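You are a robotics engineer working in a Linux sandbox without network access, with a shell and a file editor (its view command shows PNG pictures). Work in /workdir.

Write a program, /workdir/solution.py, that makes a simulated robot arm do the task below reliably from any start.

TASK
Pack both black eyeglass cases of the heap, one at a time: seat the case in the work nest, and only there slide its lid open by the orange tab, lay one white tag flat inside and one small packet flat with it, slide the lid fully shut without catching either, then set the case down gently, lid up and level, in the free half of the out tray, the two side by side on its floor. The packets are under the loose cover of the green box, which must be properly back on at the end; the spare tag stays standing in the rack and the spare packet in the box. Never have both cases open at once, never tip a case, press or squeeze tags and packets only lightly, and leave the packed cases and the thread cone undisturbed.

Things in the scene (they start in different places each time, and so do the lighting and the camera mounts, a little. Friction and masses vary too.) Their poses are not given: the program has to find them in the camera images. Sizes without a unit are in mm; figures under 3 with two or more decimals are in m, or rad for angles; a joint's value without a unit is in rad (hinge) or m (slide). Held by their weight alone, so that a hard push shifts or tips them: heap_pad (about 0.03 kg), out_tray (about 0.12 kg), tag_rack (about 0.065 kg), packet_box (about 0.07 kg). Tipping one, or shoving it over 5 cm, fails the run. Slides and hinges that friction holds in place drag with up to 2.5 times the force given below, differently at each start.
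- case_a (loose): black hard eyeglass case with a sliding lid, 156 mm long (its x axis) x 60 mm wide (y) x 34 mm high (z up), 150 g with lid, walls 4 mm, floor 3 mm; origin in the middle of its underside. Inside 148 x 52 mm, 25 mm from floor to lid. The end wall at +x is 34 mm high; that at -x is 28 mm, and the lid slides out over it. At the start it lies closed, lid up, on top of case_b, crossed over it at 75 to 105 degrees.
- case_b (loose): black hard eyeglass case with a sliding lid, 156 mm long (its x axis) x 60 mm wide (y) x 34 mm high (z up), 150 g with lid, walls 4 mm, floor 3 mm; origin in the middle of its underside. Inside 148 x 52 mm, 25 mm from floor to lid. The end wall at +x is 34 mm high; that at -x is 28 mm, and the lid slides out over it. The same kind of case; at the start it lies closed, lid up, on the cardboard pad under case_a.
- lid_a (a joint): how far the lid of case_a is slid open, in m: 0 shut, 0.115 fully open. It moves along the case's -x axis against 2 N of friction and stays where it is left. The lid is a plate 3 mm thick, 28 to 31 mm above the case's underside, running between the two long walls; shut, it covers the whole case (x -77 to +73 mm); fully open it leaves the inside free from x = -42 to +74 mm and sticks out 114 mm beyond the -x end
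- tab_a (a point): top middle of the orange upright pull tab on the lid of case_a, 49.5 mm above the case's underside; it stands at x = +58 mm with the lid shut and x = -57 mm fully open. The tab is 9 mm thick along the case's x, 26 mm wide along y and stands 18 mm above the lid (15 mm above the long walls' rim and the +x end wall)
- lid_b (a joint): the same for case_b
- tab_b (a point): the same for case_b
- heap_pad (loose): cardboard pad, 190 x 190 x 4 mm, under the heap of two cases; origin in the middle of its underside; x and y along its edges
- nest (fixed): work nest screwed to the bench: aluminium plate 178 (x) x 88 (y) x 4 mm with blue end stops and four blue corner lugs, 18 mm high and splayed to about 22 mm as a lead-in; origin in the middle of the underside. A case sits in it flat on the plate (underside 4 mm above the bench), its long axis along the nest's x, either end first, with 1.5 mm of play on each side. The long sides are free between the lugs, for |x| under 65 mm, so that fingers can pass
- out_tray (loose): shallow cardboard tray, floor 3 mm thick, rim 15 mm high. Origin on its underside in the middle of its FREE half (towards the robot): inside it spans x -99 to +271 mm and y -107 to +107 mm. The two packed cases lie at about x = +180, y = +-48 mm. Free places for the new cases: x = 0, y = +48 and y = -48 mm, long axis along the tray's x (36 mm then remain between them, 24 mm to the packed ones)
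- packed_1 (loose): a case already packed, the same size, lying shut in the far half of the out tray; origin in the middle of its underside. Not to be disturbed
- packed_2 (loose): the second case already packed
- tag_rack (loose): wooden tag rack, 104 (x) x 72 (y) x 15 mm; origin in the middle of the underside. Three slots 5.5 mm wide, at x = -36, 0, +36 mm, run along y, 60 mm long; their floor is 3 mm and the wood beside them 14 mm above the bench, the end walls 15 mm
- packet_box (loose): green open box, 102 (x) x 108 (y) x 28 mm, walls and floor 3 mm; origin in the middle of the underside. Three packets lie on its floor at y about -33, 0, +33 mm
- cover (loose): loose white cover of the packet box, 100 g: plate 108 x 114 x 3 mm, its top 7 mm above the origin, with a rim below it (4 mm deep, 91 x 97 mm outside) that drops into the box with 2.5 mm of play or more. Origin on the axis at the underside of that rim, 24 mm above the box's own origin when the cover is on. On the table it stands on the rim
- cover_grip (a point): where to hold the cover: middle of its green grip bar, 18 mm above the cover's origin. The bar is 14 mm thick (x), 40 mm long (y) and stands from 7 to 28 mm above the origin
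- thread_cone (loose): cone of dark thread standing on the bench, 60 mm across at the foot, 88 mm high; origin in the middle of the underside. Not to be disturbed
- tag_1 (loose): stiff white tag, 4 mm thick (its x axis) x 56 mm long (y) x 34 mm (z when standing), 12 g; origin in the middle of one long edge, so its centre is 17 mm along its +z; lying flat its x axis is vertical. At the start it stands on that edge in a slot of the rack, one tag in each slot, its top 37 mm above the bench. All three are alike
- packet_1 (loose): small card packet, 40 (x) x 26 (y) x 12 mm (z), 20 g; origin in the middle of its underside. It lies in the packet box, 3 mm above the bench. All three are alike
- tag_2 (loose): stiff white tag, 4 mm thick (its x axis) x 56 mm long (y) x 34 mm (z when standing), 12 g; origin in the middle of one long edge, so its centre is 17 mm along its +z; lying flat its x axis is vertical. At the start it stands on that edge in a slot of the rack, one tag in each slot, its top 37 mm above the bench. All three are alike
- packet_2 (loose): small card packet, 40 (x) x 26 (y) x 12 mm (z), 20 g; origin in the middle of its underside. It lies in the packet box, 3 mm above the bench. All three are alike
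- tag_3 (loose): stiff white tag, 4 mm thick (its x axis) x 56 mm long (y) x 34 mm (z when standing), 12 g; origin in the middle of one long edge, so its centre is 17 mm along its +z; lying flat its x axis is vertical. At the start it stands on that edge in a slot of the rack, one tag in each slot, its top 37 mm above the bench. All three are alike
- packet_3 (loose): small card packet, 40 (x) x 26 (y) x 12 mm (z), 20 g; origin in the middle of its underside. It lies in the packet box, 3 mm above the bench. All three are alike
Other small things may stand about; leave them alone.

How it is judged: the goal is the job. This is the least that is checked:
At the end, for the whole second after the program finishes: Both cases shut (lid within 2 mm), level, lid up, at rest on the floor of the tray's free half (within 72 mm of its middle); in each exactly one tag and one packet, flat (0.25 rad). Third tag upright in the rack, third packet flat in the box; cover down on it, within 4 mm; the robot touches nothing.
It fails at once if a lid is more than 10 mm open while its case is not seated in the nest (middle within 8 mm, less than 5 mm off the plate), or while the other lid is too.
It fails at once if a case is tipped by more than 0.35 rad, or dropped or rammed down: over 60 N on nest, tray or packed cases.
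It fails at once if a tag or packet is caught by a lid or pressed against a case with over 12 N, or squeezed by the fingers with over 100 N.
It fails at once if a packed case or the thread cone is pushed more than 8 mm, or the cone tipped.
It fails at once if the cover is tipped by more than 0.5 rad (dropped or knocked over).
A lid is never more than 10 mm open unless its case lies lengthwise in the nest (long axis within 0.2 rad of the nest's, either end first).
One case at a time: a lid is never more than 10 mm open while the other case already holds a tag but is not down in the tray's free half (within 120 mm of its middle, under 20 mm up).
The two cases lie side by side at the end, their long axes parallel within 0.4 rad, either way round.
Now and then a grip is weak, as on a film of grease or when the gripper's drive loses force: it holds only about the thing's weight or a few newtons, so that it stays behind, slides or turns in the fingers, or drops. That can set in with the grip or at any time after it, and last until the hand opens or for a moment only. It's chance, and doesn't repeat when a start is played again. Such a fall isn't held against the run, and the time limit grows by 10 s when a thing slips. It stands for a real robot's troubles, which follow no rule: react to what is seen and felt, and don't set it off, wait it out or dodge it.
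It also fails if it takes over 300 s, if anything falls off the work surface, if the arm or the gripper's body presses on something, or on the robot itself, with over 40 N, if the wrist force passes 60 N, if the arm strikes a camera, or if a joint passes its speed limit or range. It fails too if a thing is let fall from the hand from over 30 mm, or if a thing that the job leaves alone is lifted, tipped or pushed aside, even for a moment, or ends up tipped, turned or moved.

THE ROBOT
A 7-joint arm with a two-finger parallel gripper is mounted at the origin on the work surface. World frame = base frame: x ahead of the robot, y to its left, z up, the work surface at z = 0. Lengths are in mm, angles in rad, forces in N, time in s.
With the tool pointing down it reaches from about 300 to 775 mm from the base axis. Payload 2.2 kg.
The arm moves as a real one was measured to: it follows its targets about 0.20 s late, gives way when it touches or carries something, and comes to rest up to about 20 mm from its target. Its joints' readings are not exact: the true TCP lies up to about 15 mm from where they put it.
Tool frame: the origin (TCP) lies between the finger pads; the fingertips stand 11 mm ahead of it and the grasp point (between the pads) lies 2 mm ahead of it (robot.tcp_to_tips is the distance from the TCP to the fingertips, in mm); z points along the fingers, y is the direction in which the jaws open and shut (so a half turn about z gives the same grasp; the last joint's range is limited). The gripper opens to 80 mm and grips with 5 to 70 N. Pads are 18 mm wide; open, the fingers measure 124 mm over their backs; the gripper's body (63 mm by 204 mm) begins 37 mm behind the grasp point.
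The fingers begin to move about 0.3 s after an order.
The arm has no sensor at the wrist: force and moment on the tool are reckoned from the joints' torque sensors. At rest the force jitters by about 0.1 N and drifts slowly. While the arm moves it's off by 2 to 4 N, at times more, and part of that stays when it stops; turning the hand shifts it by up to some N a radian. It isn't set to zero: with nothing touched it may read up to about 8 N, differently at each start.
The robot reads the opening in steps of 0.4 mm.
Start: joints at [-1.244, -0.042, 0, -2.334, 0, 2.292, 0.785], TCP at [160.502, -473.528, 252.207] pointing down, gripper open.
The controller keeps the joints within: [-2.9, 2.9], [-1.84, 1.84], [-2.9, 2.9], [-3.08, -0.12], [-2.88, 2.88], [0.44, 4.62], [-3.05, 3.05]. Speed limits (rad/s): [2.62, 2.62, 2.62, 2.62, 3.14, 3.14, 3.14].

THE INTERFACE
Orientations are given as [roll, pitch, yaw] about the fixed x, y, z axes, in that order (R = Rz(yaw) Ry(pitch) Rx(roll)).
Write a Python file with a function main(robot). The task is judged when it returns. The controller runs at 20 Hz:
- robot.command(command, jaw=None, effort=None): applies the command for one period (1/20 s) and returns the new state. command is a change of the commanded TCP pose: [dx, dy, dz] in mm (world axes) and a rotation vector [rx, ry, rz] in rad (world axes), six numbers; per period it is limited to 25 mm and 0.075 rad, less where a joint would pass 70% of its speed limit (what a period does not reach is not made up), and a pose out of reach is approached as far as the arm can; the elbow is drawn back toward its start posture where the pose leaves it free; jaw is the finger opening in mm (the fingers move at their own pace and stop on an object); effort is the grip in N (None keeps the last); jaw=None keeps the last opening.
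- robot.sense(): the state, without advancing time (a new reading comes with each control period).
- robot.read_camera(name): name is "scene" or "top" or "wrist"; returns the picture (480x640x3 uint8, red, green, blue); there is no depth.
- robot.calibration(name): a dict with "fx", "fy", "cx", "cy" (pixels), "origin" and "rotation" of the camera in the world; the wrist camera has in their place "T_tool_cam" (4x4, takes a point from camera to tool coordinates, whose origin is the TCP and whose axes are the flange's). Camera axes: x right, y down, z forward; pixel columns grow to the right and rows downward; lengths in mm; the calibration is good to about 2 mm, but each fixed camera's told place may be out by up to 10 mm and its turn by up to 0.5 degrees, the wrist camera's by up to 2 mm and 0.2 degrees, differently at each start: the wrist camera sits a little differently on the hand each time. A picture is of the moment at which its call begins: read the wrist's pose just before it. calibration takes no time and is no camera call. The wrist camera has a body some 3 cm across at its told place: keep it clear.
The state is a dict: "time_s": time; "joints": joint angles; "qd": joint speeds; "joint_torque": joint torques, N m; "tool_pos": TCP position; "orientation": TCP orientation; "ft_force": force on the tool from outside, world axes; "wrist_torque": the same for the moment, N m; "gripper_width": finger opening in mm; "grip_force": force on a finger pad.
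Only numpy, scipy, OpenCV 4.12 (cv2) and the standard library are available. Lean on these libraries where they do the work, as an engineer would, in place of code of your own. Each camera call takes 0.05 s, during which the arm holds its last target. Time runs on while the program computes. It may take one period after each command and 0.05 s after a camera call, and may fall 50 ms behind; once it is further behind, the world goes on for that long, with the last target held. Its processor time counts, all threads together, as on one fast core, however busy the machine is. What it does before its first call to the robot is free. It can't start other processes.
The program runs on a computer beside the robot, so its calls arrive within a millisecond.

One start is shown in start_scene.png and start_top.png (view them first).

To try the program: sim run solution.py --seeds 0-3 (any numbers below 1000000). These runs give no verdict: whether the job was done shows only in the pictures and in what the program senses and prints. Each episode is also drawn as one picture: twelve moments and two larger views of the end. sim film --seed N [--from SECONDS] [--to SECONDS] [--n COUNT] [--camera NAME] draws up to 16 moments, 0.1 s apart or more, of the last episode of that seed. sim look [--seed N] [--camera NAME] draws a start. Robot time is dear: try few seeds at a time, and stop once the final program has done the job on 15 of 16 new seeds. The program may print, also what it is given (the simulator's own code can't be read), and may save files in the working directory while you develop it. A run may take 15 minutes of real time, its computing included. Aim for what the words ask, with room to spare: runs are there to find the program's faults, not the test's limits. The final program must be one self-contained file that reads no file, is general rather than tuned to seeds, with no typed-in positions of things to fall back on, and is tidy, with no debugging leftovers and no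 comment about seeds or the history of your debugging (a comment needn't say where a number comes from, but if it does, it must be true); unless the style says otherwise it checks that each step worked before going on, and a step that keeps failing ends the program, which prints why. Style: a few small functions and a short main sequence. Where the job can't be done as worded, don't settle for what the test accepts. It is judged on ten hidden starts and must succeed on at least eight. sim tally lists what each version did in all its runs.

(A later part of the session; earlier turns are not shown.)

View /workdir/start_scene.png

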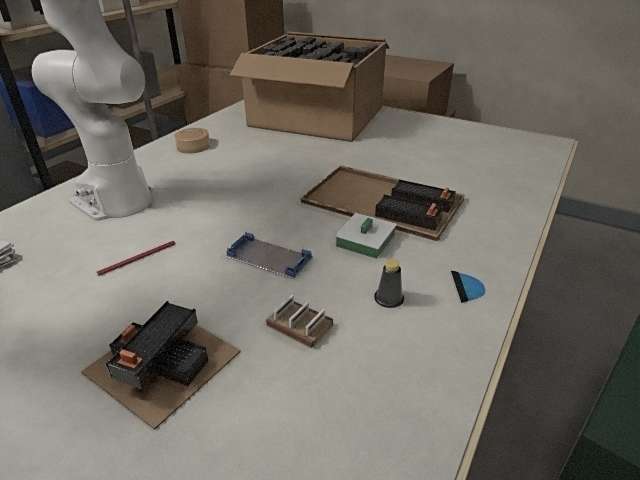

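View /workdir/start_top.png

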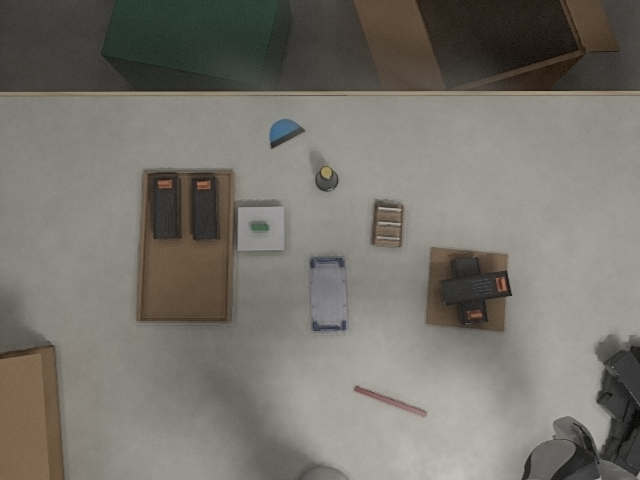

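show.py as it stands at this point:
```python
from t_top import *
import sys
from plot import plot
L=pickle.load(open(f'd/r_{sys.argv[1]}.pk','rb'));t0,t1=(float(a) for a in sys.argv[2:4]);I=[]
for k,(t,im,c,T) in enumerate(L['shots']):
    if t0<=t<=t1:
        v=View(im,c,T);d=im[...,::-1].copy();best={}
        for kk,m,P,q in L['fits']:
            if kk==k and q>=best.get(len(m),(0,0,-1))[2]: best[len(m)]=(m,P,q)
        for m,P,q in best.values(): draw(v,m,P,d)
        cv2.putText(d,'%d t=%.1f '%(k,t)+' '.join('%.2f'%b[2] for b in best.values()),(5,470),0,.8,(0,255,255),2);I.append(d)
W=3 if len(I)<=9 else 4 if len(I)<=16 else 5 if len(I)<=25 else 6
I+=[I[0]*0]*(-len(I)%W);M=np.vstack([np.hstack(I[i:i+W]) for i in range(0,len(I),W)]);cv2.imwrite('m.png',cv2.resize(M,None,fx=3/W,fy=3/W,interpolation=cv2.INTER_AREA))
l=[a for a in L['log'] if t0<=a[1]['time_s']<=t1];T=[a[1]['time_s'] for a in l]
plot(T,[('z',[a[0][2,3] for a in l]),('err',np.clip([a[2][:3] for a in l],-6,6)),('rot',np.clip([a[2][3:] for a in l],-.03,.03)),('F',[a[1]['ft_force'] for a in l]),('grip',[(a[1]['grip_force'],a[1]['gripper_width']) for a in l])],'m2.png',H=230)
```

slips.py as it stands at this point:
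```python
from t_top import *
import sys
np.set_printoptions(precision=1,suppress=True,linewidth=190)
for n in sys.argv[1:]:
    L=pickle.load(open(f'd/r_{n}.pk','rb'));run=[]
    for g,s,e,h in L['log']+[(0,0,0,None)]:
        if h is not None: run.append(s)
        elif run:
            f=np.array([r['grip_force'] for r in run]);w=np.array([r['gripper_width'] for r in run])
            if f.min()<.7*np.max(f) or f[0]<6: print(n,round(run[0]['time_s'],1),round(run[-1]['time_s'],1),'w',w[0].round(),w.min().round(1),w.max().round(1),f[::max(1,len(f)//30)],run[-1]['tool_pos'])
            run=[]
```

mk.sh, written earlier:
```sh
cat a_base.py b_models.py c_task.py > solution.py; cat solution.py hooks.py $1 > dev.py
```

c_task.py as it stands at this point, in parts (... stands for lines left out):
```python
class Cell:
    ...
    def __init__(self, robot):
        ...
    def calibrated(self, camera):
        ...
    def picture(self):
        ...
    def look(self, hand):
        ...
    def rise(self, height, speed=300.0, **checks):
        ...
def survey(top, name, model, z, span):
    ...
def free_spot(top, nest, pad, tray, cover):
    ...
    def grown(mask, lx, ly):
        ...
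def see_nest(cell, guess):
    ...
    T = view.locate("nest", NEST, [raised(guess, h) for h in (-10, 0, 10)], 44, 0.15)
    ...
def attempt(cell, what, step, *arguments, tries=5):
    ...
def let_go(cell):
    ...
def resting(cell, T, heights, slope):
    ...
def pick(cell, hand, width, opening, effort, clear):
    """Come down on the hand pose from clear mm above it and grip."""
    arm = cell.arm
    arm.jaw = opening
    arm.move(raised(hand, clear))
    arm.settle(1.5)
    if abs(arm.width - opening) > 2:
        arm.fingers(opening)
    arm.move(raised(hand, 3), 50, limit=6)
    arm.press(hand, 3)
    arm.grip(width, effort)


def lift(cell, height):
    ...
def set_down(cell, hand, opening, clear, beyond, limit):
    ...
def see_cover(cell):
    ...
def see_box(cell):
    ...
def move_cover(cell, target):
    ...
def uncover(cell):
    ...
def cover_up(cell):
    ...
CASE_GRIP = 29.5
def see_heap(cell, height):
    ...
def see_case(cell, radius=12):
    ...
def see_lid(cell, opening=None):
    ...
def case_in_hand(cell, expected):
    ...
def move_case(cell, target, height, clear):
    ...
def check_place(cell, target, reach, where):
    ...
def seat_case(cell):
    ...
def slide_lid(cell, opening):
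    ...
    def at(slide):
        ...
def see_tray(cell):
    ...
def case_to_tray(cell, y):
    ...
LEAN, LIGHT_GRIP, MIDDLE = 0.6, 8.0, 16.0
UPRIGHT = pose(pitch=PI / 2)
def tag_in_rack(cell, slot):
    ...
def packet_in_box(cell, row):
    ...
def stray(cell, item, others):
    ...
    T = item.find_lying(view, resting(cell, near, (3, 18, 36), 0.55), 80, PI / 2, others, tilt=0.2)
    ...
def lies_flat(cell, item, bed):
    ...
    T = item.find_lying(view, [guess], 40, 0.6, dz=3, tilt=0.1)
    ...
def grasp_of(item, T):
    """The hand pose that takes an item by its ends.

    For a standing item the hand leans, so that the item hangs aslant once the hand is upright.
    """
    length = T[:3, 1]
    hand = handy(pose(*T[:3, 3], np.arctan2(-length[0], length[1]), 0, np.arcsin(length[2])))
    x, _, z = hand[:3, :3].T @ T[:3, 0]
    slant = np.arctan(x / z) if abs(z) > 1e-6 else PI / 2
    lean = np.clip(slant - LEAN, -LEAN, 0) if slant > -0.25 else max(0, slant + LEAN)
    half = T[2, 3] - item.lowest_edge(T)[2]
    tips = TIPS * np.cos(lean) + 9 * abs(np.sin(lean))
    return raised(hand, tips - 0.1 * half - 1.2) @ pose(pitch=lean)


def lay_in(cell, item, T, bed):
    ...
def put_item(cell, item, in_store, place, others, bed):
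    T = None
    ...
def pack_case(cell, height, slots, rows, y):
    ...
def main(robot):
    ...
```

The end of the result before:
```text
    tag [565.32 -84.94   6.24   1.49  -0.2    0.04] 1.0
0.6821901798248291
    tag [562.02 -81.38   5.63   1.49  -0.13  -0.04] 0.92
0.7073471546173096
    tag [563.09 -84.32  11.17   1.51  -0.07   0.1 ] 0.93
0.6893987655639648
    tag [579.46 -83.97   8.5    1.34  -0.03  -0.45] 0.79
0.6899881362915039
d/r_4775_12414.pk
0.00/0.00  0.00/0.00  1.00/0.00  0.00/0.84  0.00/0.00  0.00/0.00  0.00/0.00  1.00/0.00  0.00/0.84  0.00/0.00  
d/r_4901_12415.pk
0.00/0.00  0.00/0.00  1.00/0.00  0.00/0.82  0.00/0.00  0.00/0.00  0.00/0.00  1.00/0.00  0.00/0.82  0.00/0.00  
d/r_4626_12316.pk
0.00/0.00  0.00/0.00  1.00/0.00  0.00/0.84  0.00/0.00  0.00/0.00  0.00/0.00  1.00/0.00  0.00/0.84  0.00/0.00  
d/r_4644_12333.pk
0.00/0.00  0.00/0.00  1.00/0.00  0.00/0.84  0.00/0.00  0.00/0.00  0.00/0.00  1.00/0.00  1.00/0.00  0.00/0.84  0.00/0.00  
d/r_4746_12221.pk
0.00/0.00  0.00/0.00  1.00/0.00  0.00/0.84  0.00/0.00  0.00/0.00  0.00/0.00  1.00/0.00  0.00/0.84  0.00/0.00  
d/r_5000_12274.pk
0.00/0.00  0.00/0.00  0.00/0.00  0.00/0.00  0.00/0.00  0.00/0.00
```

```bash
cd /workdir; python3 - <<'E'
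def R(a,b):
    global s
    assert a in s,a
    s=s.replace(a,b)
s=open('c_task.py').read()
R("raised(hand, tips - 0.1 * half - 1.2)","raised(hand, tips - 3.2)")
R("    half = T[2, 3] - item.lowest_edge(T)[2]\n","")
R("arm.move(raised(hand, 3), 50, limit=6)\n    arm.press(hand, 3)","arm.move(raised(hand, 5), 50, limit=6)\n    arm.press(hand, 3, 14)")
open('c_task.py','w').write(s)
E
cp inj.py i1.py; echo "PLAN={(56,1):(.3,2.0),(40,1):(.6,3.4),(56,3):(2.0,4.5),(40,3):(1.5,4),(60,2):(1.5,4.5)}" >> i1.py; sh mk.sh i1.py;  sim run dev.py --seeds 6-9 | grep -v -E "in hand|set down| case \["
```

```text
seed 6: ran (223.37 s, 4.47 s of it while the program computed)
  peaks (forces smoothed over 0.04 s; joint_speed as a share of its limit): {'wrist_N': 10.02, 'joint_speed': 0.44}
  printed:
      18.3    cover [ 1.645  1.516 -1.904  0.008 -0.021  0.001]
      34.4    place [ 0.669 -2.102 -0.651  0.016 -0.002 -0.006]
      48.0 inject 56 1.07
      49.2 laying in the tag: it slipped from the fingers
      53.3     tag [455.61  -9.28  16.58   1.57   0.19  -0.15] 0.0
      56.1     tag [ 693.63 -209.89   67.88   -1.45    0.02    0.62] 0.0
      69.0     tag [483.56 -14.78  13.05   1.48  -0.02  -0.  ] 1.0
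      73.7 inject 40 0.74
      73.8 laying in the packet: the grip has gone weak
      78.3     packet [444.43 -50.77  21.38   0.87   0.    -0.01] 0.0
      80.5     packet [645.43 187.5   17.15   1.76  -0.6   -0.03] 0.84
      81.7     packet [644.25 188.93  15.01   1.74   0.06  -0.02] 0.84
      92.2     packet [484.94  -9.78  19.6    1.48   0.07  -0.03] 0.84
     108.2 inject 60 1.93
     110.3 putting the case in the tray: it slipped from the fingers
     124.4    place [-0.365 -2.473  0.274  0.015  0.008 -0.   ]
     142.2    place [ 0.42  -2.291 -0.615  0.017 -0.003  0.002]
     155.7 inject 56 3.54
     159.4 laying in the tag: it slipped from the fingers
     161.8     tag [478.7   -4.18  12.61   1.48   0.    -0.01] 1.0
     166.7 inject 40 1.88
     168.7 laying in the packet: it slipped from the fingers
     171.4     packet [444.42 -50.84  21.49   0.87   0.    -0.01] 0.0
     173.2     packet [570.1   50.53   9.48   1.63  -0.52  -0.02] 0.84
     174.4     packet [568.91  52.59   9.41   1.62   0.06  -0.03] 0.84
     184.1     packet [484.82 -10.57  20.45   1.48   0.08  -0.03] 0.84
     206.8    place [ 0.692 -2.309  1.351 -0.002 -0.002 -0.001]
     221.8    cover [ 0.844  0.853  0.613  0.001 -0.004 -0.001]
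     221.8 Both cases are packed.
    log 5000_12274
seed 7: ran (222.52 s, 7.02 s of it while the program computed)
  peaks (forces smoothed over 0.04 s; joint_speed as a share of its limit): {'wrist_N': 9.52, 'joint_speed': 0.62}
  printed:
      17.8    cover [ 0.645 -0.737 -1.893 -0.015 -0.013  0.002]
      34.9    place [-0.116 -0.945 -0.691 -0.016 -0.022  0.001]
      49.2 inject 56 0.99
      50.2 laying in the tag: the grip has gone weak
      54.7     tag [509.24  -1.19  24.75   1.61   0.     0.02] 0.0
      57.9     tag [623.63 157.59  50.63  -0.18  -0.19  -0.06] 0.72
      59.0     tag [614.75 148.83  58.4   -0.29  -0.29   0.18] 0.0
      72.4     tag [482.33  -7.96  13.14   1.65  -0.01  -0.  ] 1.0
      76.9 inject 40 1.67
      78.7 laying in the packet: it slipped from the fingers
      81.3     packet [443.36 -42.42  21.55   1.02   0.01  -0.01] 0.0
      83.1     packet [587.29 -84.3    9.8    1.61  -0.58  -0.02] 0.84
      84.3     packet [586.26 -81.89   9.26   1.6    0.06  -0.02] 0.84
      94.2     packet [483.47  -2.17  19.5    1.62   0.08  -0.03] 0.84
     110.8 inject 60 3.83
     114.8 putting the case in the tray: it slipped from the fingers
     128.1    place [ 0.361 -1.81  -0.745  0.001 -0.007 -0.   ]
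     145.9    place [ 0.454 -1.36  -0.657 -0.015 -0.024  0.007]
     160.3 inject 56 2.88
     163.3 laying in the tag: it slipped from the fingers
     166.0     tag [516.12  -1.81  18.64   1.45  -0.03   0.27] 0.0
     167.8     tag [474.     6.41  49.64   1.66   0.09  -0.14] 0.0
     173.9 laying in the tag: the fingers closed to 40.9 mm instead of 56 mm
     179.1     tag [512.84  -1.91  21.24   1.57   0.1    0.22] 0.0
     182.2     tag [613.4  157.57  15.96  -0.23  -0.39   0.07] 0.83
     183.7     tag [603.15 148.51  17.96  -0.47  -0.56   0.34] 0.0
     188.6 laying in the tag: the fingers closed to 40.9 mm instead of 56 mm
     194.0     tag [509.88  -0.92  25.14   1.6    0.1    0.07] 0.0
     197.0     tag [599.88 145.11   1.48   0.06  -0.29  -0.34] 0.66
     198.5     tag [587.47 135.48  -5.86  -0.01  -0.51  -0.38] 0.0
     203.6 laying in the tag: the fingers closed to 40.9 mm instead of 56 mm
     208.9     tag [509.29  -0.85  26.     1.61   0.03   0.02] 0.0
     212.2     tag [592.96 149.99 -14.65   0.04  -0.21  -0.34] 0.78
     213.7     tag [586.13 146.41  -6.62   0.09  -0.29   0.36] 0.0
     219.0 laying in the tag: the fingers closed to 40.9 mm instead of 56 mm
     221.0 Stopped: laying in the tag failed 5 times
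    log 4584_12167
seed 8: ran (117.33 s, 5.63 s of it while the program computed)
  peaks (forces smoothed over 0.04 s; joint_speed as a share of its limit): {'wrist_N': 7.74, 'joint_speed': 0.53}
  printed:
      11.2 taking the cover off: the grip has gone weak
      19.0 taking the cover off: the grip has gone weak
      34.0    cover [ 0.678 -0.667 -2.078 -0.016 -0.02  -0.003]
      50.6    place [-1.017 -0.553 -0.691 -0.013 -0.025 -0.001]
      64.7 inject 56 1.79
      66.6 laying in the tag: it slipped from the fingers
      70.6     tag [442.48   2.47   7.34   1.61   0.01  -0.01] 0.0
      73.5     tag [629.18  96.05  15.28  -0.19  -0.     0.32] 1.0
      74.7     tag [628.42  98.82  15.37  -0.19  -0.01   0.29] 0.97
      77.6 laying in the tag: the fingers closed to 40.9 mm instead of 56 mm
      82.5     tag [441.63   2.78   7.87   1.61   0.01  -0.01] 0.0
      85.7     tag [628.06  97.08  12.93  -0.18  -0.03   0.27] 1.0
      86.8     tag [628.3   98.99  15.45  -0.18  -0.02   0.29] 0.95
      89.8 laying in the tag: the fingers closed to 40.9 mm instead of 56 mm
      94.6     tag [441.82   3.01   8.52   1.61   0.01  -0.01] 0.0
      97.7     tag [627.96  97.04  12.57  -0.18  -0.03   0.26] 1.0
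      98.9     tag [628.3   99.01  15.39  -0.18  -0.01   0.29] 0.95
     101.8 laying in the tag: the fingers closed to 40.9 mm instead of 56 mm
     106.7     tag [442.22   3.03   8.29   1.6   -0.     0.03] 0.0
     109.7     tag [629.    96.79  15.35  -0.18   0.02   0.31] 1.0
     110.8     tag [628.27  98.99  15.07  -0.19  -0.02   0.28] 0.97
     113.8 laying in the tag: the fingers closed to 40.9 mm instead of 56 mm
     115.9 Stopped: laying in the tag failed 5 times
    log 4965_12309
seed 9: ran (221.57 s, 7.42 s of it while the program computed)
  peaks (forces smoothed over 0.04 s; joint_speed as a share of its limit): {'wrist_N': 12.12, 'joint_speed': 0.53}
  printed:
      11.2 taking the cover off: the grip has gone weak
      25.7    cover [ 1.231  0.468 -2.239  0.005 -0.02  -0.   ]
      33.6 seating the case: the grip has gone weak
      42.6 inject 60 2.43
      42.7 seating the case: the grip has gone weak
      60.9    place [ 1.129 -1.853 -0.514  0.018  0.002 -0.005]
      74.8 inject 56 1.14
      76.0 laying in the tag: it slipped from the fingers
      80.3     tag [531.29  -4.12   8.44   1.74  -0.26  -0.08] 0.0
      83.3     tag [ 644.65 -210.74   16.26    0.87    0.02    0.28] 0.0
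      96.7     tag [495.52   0.28  13.06   1.71  -0.    -0.01] 1.0
     101.3 inject 40 1.42
     102.9 laying in the packet: it slipped from the fingers
     106.1     packet [455.88 -36.47  21.64   1.1    0.    -0.01] 0.0
     108.3     packet [635.16 116.36  17.45   1.5   -0.32  -0.05] 0.82
     109.7     packet [633.56 116.5   15.04   1.48   0.05  -0.03] 0.84
     119.7     packet [496.19   3.35  20.15   1.7    0.06  -0.04] 0.84
     143.8    place [ 1.916 -0.494 -0.01  -0.003  0.    -0.001]
     161.7    place [ 1.215 -1.981 -0.558  0.02   0.003  0.001]
     176.0 inject 56 4.08
     180.2 laying in the tag: it slipped from the fingers
     182.6     tag [498.34  11.44  12.58   1.7    0.01  -0.02] 1.0
     184.2 laying in the packet: the packet is not where it should be
     187.1     packet [455.56 -36.11  21.45   1.11   0.    -0.02] 0.0
     189.1     packet [630.24 174.7   16.53   1.46  -0.84   0.06] 0.73
     190.3     packet [629.47 176.49  15.37   1.49   0.08   0.05] 0.73
     191.8 laying in the packet: something is in the way
     195.5     packet [455.72 -36.01  21.64   1.11   0.    -0.01] 0.0
     197.7     packet [629.49 175.91  14.     1.49   0.16   0.15] 0.73
     198.9     packet [628.33 177.01  13.64   1.49   0.05   0.23] 0.73
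     200.8 laying in the packet: something is in the way
     204.8     packet [455.77 -36.14  21.66   1.11   0.    -0.01] 0.0
     206.9     packet [629.16 176.36  17.06   1.49  -0.57  -0.  ] 0.71
     208.0     packet [627.84 177.71  15.47   1.49   0.1    0.05] 0.73
     209.6 laying in the packet: something is in the way
     213.4     packet [455.67 -36.05  21.58   1.11   0.    -0.02] 0.0
     215.6     packet [627.49 177.34  16.88   1.49  -0.59  -0.  ] 0.73
     216.7     packet [626.18 178.78  15.38   1.5    0.09   0.05] 0.73
     218.2 laying in the packet: something is in the way
     220.1 Stopped: laying in the packet failed 5 times
    log 4775_12383
seed 6 drawn, picture: /workdir/pics/film_40_6.png
seed 7 drawn, picture: /workdir/pics/film_40_7.png
seed 8 drawn, picture: /workdir/pics/film_40_8.png
seed 9 drawn, picture: /workdir/pics/film_40_9.png
4 run
```

```bash
cd /workdir; python3 show.py 4584_12167 163 184; cp m.png m3.png; python3 show.py 4965_12309 66 90; cp m.png m4.png; python3 show.py 4775_12383 98 200;  python3 slips.py 4965_12309 4775_12383 4584_12167 5000_12274
```

View /workdir/m3.png

View /workdir/m4.png

View /workdir/m.png

```text
4965_12309 11.1 11.8 w 14.0 13.9 13.9 [30.  10.   8.6  8.5  8.4  8.4  8.4  8.4  8.4  8.4  8.4  8.4  6.5  7.6  8.8] [ 641.7 -170.1   50. ]
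4965_12309 18.9 19.6 w 14.0 13.9 13.9 [30.  30.  10.1  6.3  5.9  5.9  5.9  5.9  5.9  5.9  5.9  5.9  5.9  3.9 32. ] [ 640.1 -170.    50. ]
4965_12309 64.7 66.5 w 56.0 55.6 57.9 [8. 8. 8. 8. 8. 8. 8. 8. 8. 8. 8. 8. 8. 8. 8. 8. 8. 8. 8. 8. 8. 8. 8. 8. 8. 8. 8. 8. 8. 8. 8. 8. 8. 8. 8. 8. 0.] [621.2 138.   88.9]
4775_12383 11.1 11.8 w 14.0 13.9 14.3 [30.   5.3  2.6  2.4  2.4  2.4  2.4  2.4  2.4  2.4  2.4  2.4  1.5  1.8  3.1] [636.8 152.1  49.8]
4775_12383 33.4 35.0 w 60.0 59.8 59.8 [40.  40.  40.  22.5  8.7  7.7  7.6  7.6  7.6  7.6  7.6  7.6  7.6  7.6  7.6  7.6  7.6  7.6  7.6  7.6  7.6  7.6  7.6  7.6  7.6  7.6  7.6  7.6  7.6  9.2  5.7  9.   7.4  8.4] [ 503.7 -362.7   53.4]
4775_12383 42.7 44.0 w 60.0 59.8 60.2 [9.5 3.6 3.2 3.2 3.2 3.2 3.2 3.2 3.2 3.2 3.2 3.2 3.2 3.2 3.2 3.2 3.2 3.2 3.2 3.2 3.2 3.2 3.2 3.2 3.2 7.8] [ 504.3 -362.4   53.3]
4775_12383 74.8 76.0 w 56.0 55.6 57.9 [8.2 8.2 8.3 8.1 8.  8.  8.  8.  8.  8.  8.  8.  8.  8.  8.  8.  8.  8.  8.  8.  8.  8.  8.  0. ] [ 656.  -166.5   89.4]
4775_12383 101.4 102.8 w 40.0 39.8 42.1 [8. 8. 8. 8. 8. 8. 8. 8. 8. 8. 8. 8. 8. 8. 8. 8. 8. 8. 8. 8. 8. 8. 8. 8. 8. 8. 8. 8. 8. 0.] [630.7 176.4  77.4]
4775_12383 176.0 180.1 w 56.0 55.6 57.9 [8. 8. 8. 8. 8. 8. 8. 8. 8. 8. 8. 8. 8. 8. 8. 8. 8. 8. 8. 8. 8. 8. 8. 8. 8. 8. 8. 8. 8. 8. 8. 8. 8. 8. 8. 8. 8. 8. 8. 8. 8. 0.] [494.4   1.4  88.3]
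4584_12167 49.2 50.2 w 56.0 55.6 57.9 [8.2 8.2 8.1 8.  8.  8.  8.  8.  8.  8.  8.  8.  8.  8.  8.  8.  8.  8.  8.  8.  0. ] [647.4 160.7  86.7]
4584_12167 77.0 78.7 w 40.0 39.8 42.1 [8. 8. 8. 8. 8. 8. 8. 8. 8. 8. 8. 8. 8. 8. 8. 8. 8. 8. 8. 8. 8. 8. 8. 8. 8. 8. 8. 8. 8. 8. 8. 8. 8. 8. 0.] [596.1 -87.2  81. ]
4584_12167 110.8 114.7 w 60.0 59.8 62.1 [40. 40. 40. 40. 40. 40. 40. 40. 40. 40. 40. 40. 40. 40. 40. 40. 40. 40. 40. 40. 40. 40. 40. 40. 40. 40. 40. 40. 40. 40. 40. 40. 40. 40. 40. 40. 40. 40.] [508.6 422.9  65.2]
4584_12167 160.4 163.3 w 56.0 55.6 57.9 [8.4 8.4 8.3 8.  8.  8.  8.  8.  8.  8.  8.  8.  8.  8.  8.  8.  8.  8.  8.  8.  8.  8.  8.  8.  8.  8.  8.  8.  8.  8.  8.  8.  3.3 1.1 1.  8.1 8.  8.  8.  8.  8.  8.  8.  8.  8.  8.  8.
 8.  8.  8.  8.  8.  8.  8.  8.  8.  8.  8.  0. ] [539.8  40.5  91.4]
5000_12274 48.1 49.2 w 56.0 56.0 57.9 [6.3 5.5 5.4 5.3 5.4 5.4 5.4 5.4 5.4 5.4 5.4 5.4 5.4 5.4 5.4 5.4 5.4 5.4 5.4 5.4 5.4 5.4 0. ] [ 659.  -159.1   90.1]
5000_12274 73.8 74.4 w 40.0 39.8 40.5 [8.  1.4 0.7 0.6 0.6 0.6 0.6 0.6 0.6 0.6 1.6 1.5 2.2 2.7] [644.5 188.4  22. ]
5000_12274 108.3 110.2 w 60.0 59.8 61.8 [40. 40. 40. 40. 40. 40. 40. 40. 40. 40. 40. 40. 40. 40. 40. 40. 40. 40. 40. 40. 40. 40. 40. 40. 40. 40. 40. 40. 40. 40. 40. 40. 40. 40. 40. 40. 40. 40.  0.] [ 506.7 -178.6   66.8]
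5000_12274 155.8 159.3 w 56.0 55.6 57.9 [8. 8. 8. 8. 8. 8. 8. 8. 8. 8. 8. 8. 8. 8. 8. 8. 8. 8. 8. 8. 8. 8. 8. 8. 8. 8. 8. 8. 8. 8. 8. 8. 8. 8. 8. 8.] [482.3 -10.8  89.8]
5000_12274 166.7 168.6 w 40.0 39.8 42.1 [8. 8. 8. 8. 8. 8. 8. 8. 8. 8. 8. 8. 8. 8. 8. 8. 8. 8. 8. 8. 8. 8. 8. 8. 8. 8. 8. 8. 8. 8. 8. 8. 8. 8. 8. 8. 8. 8. 0.] [581.3  66.2  80.3]
```

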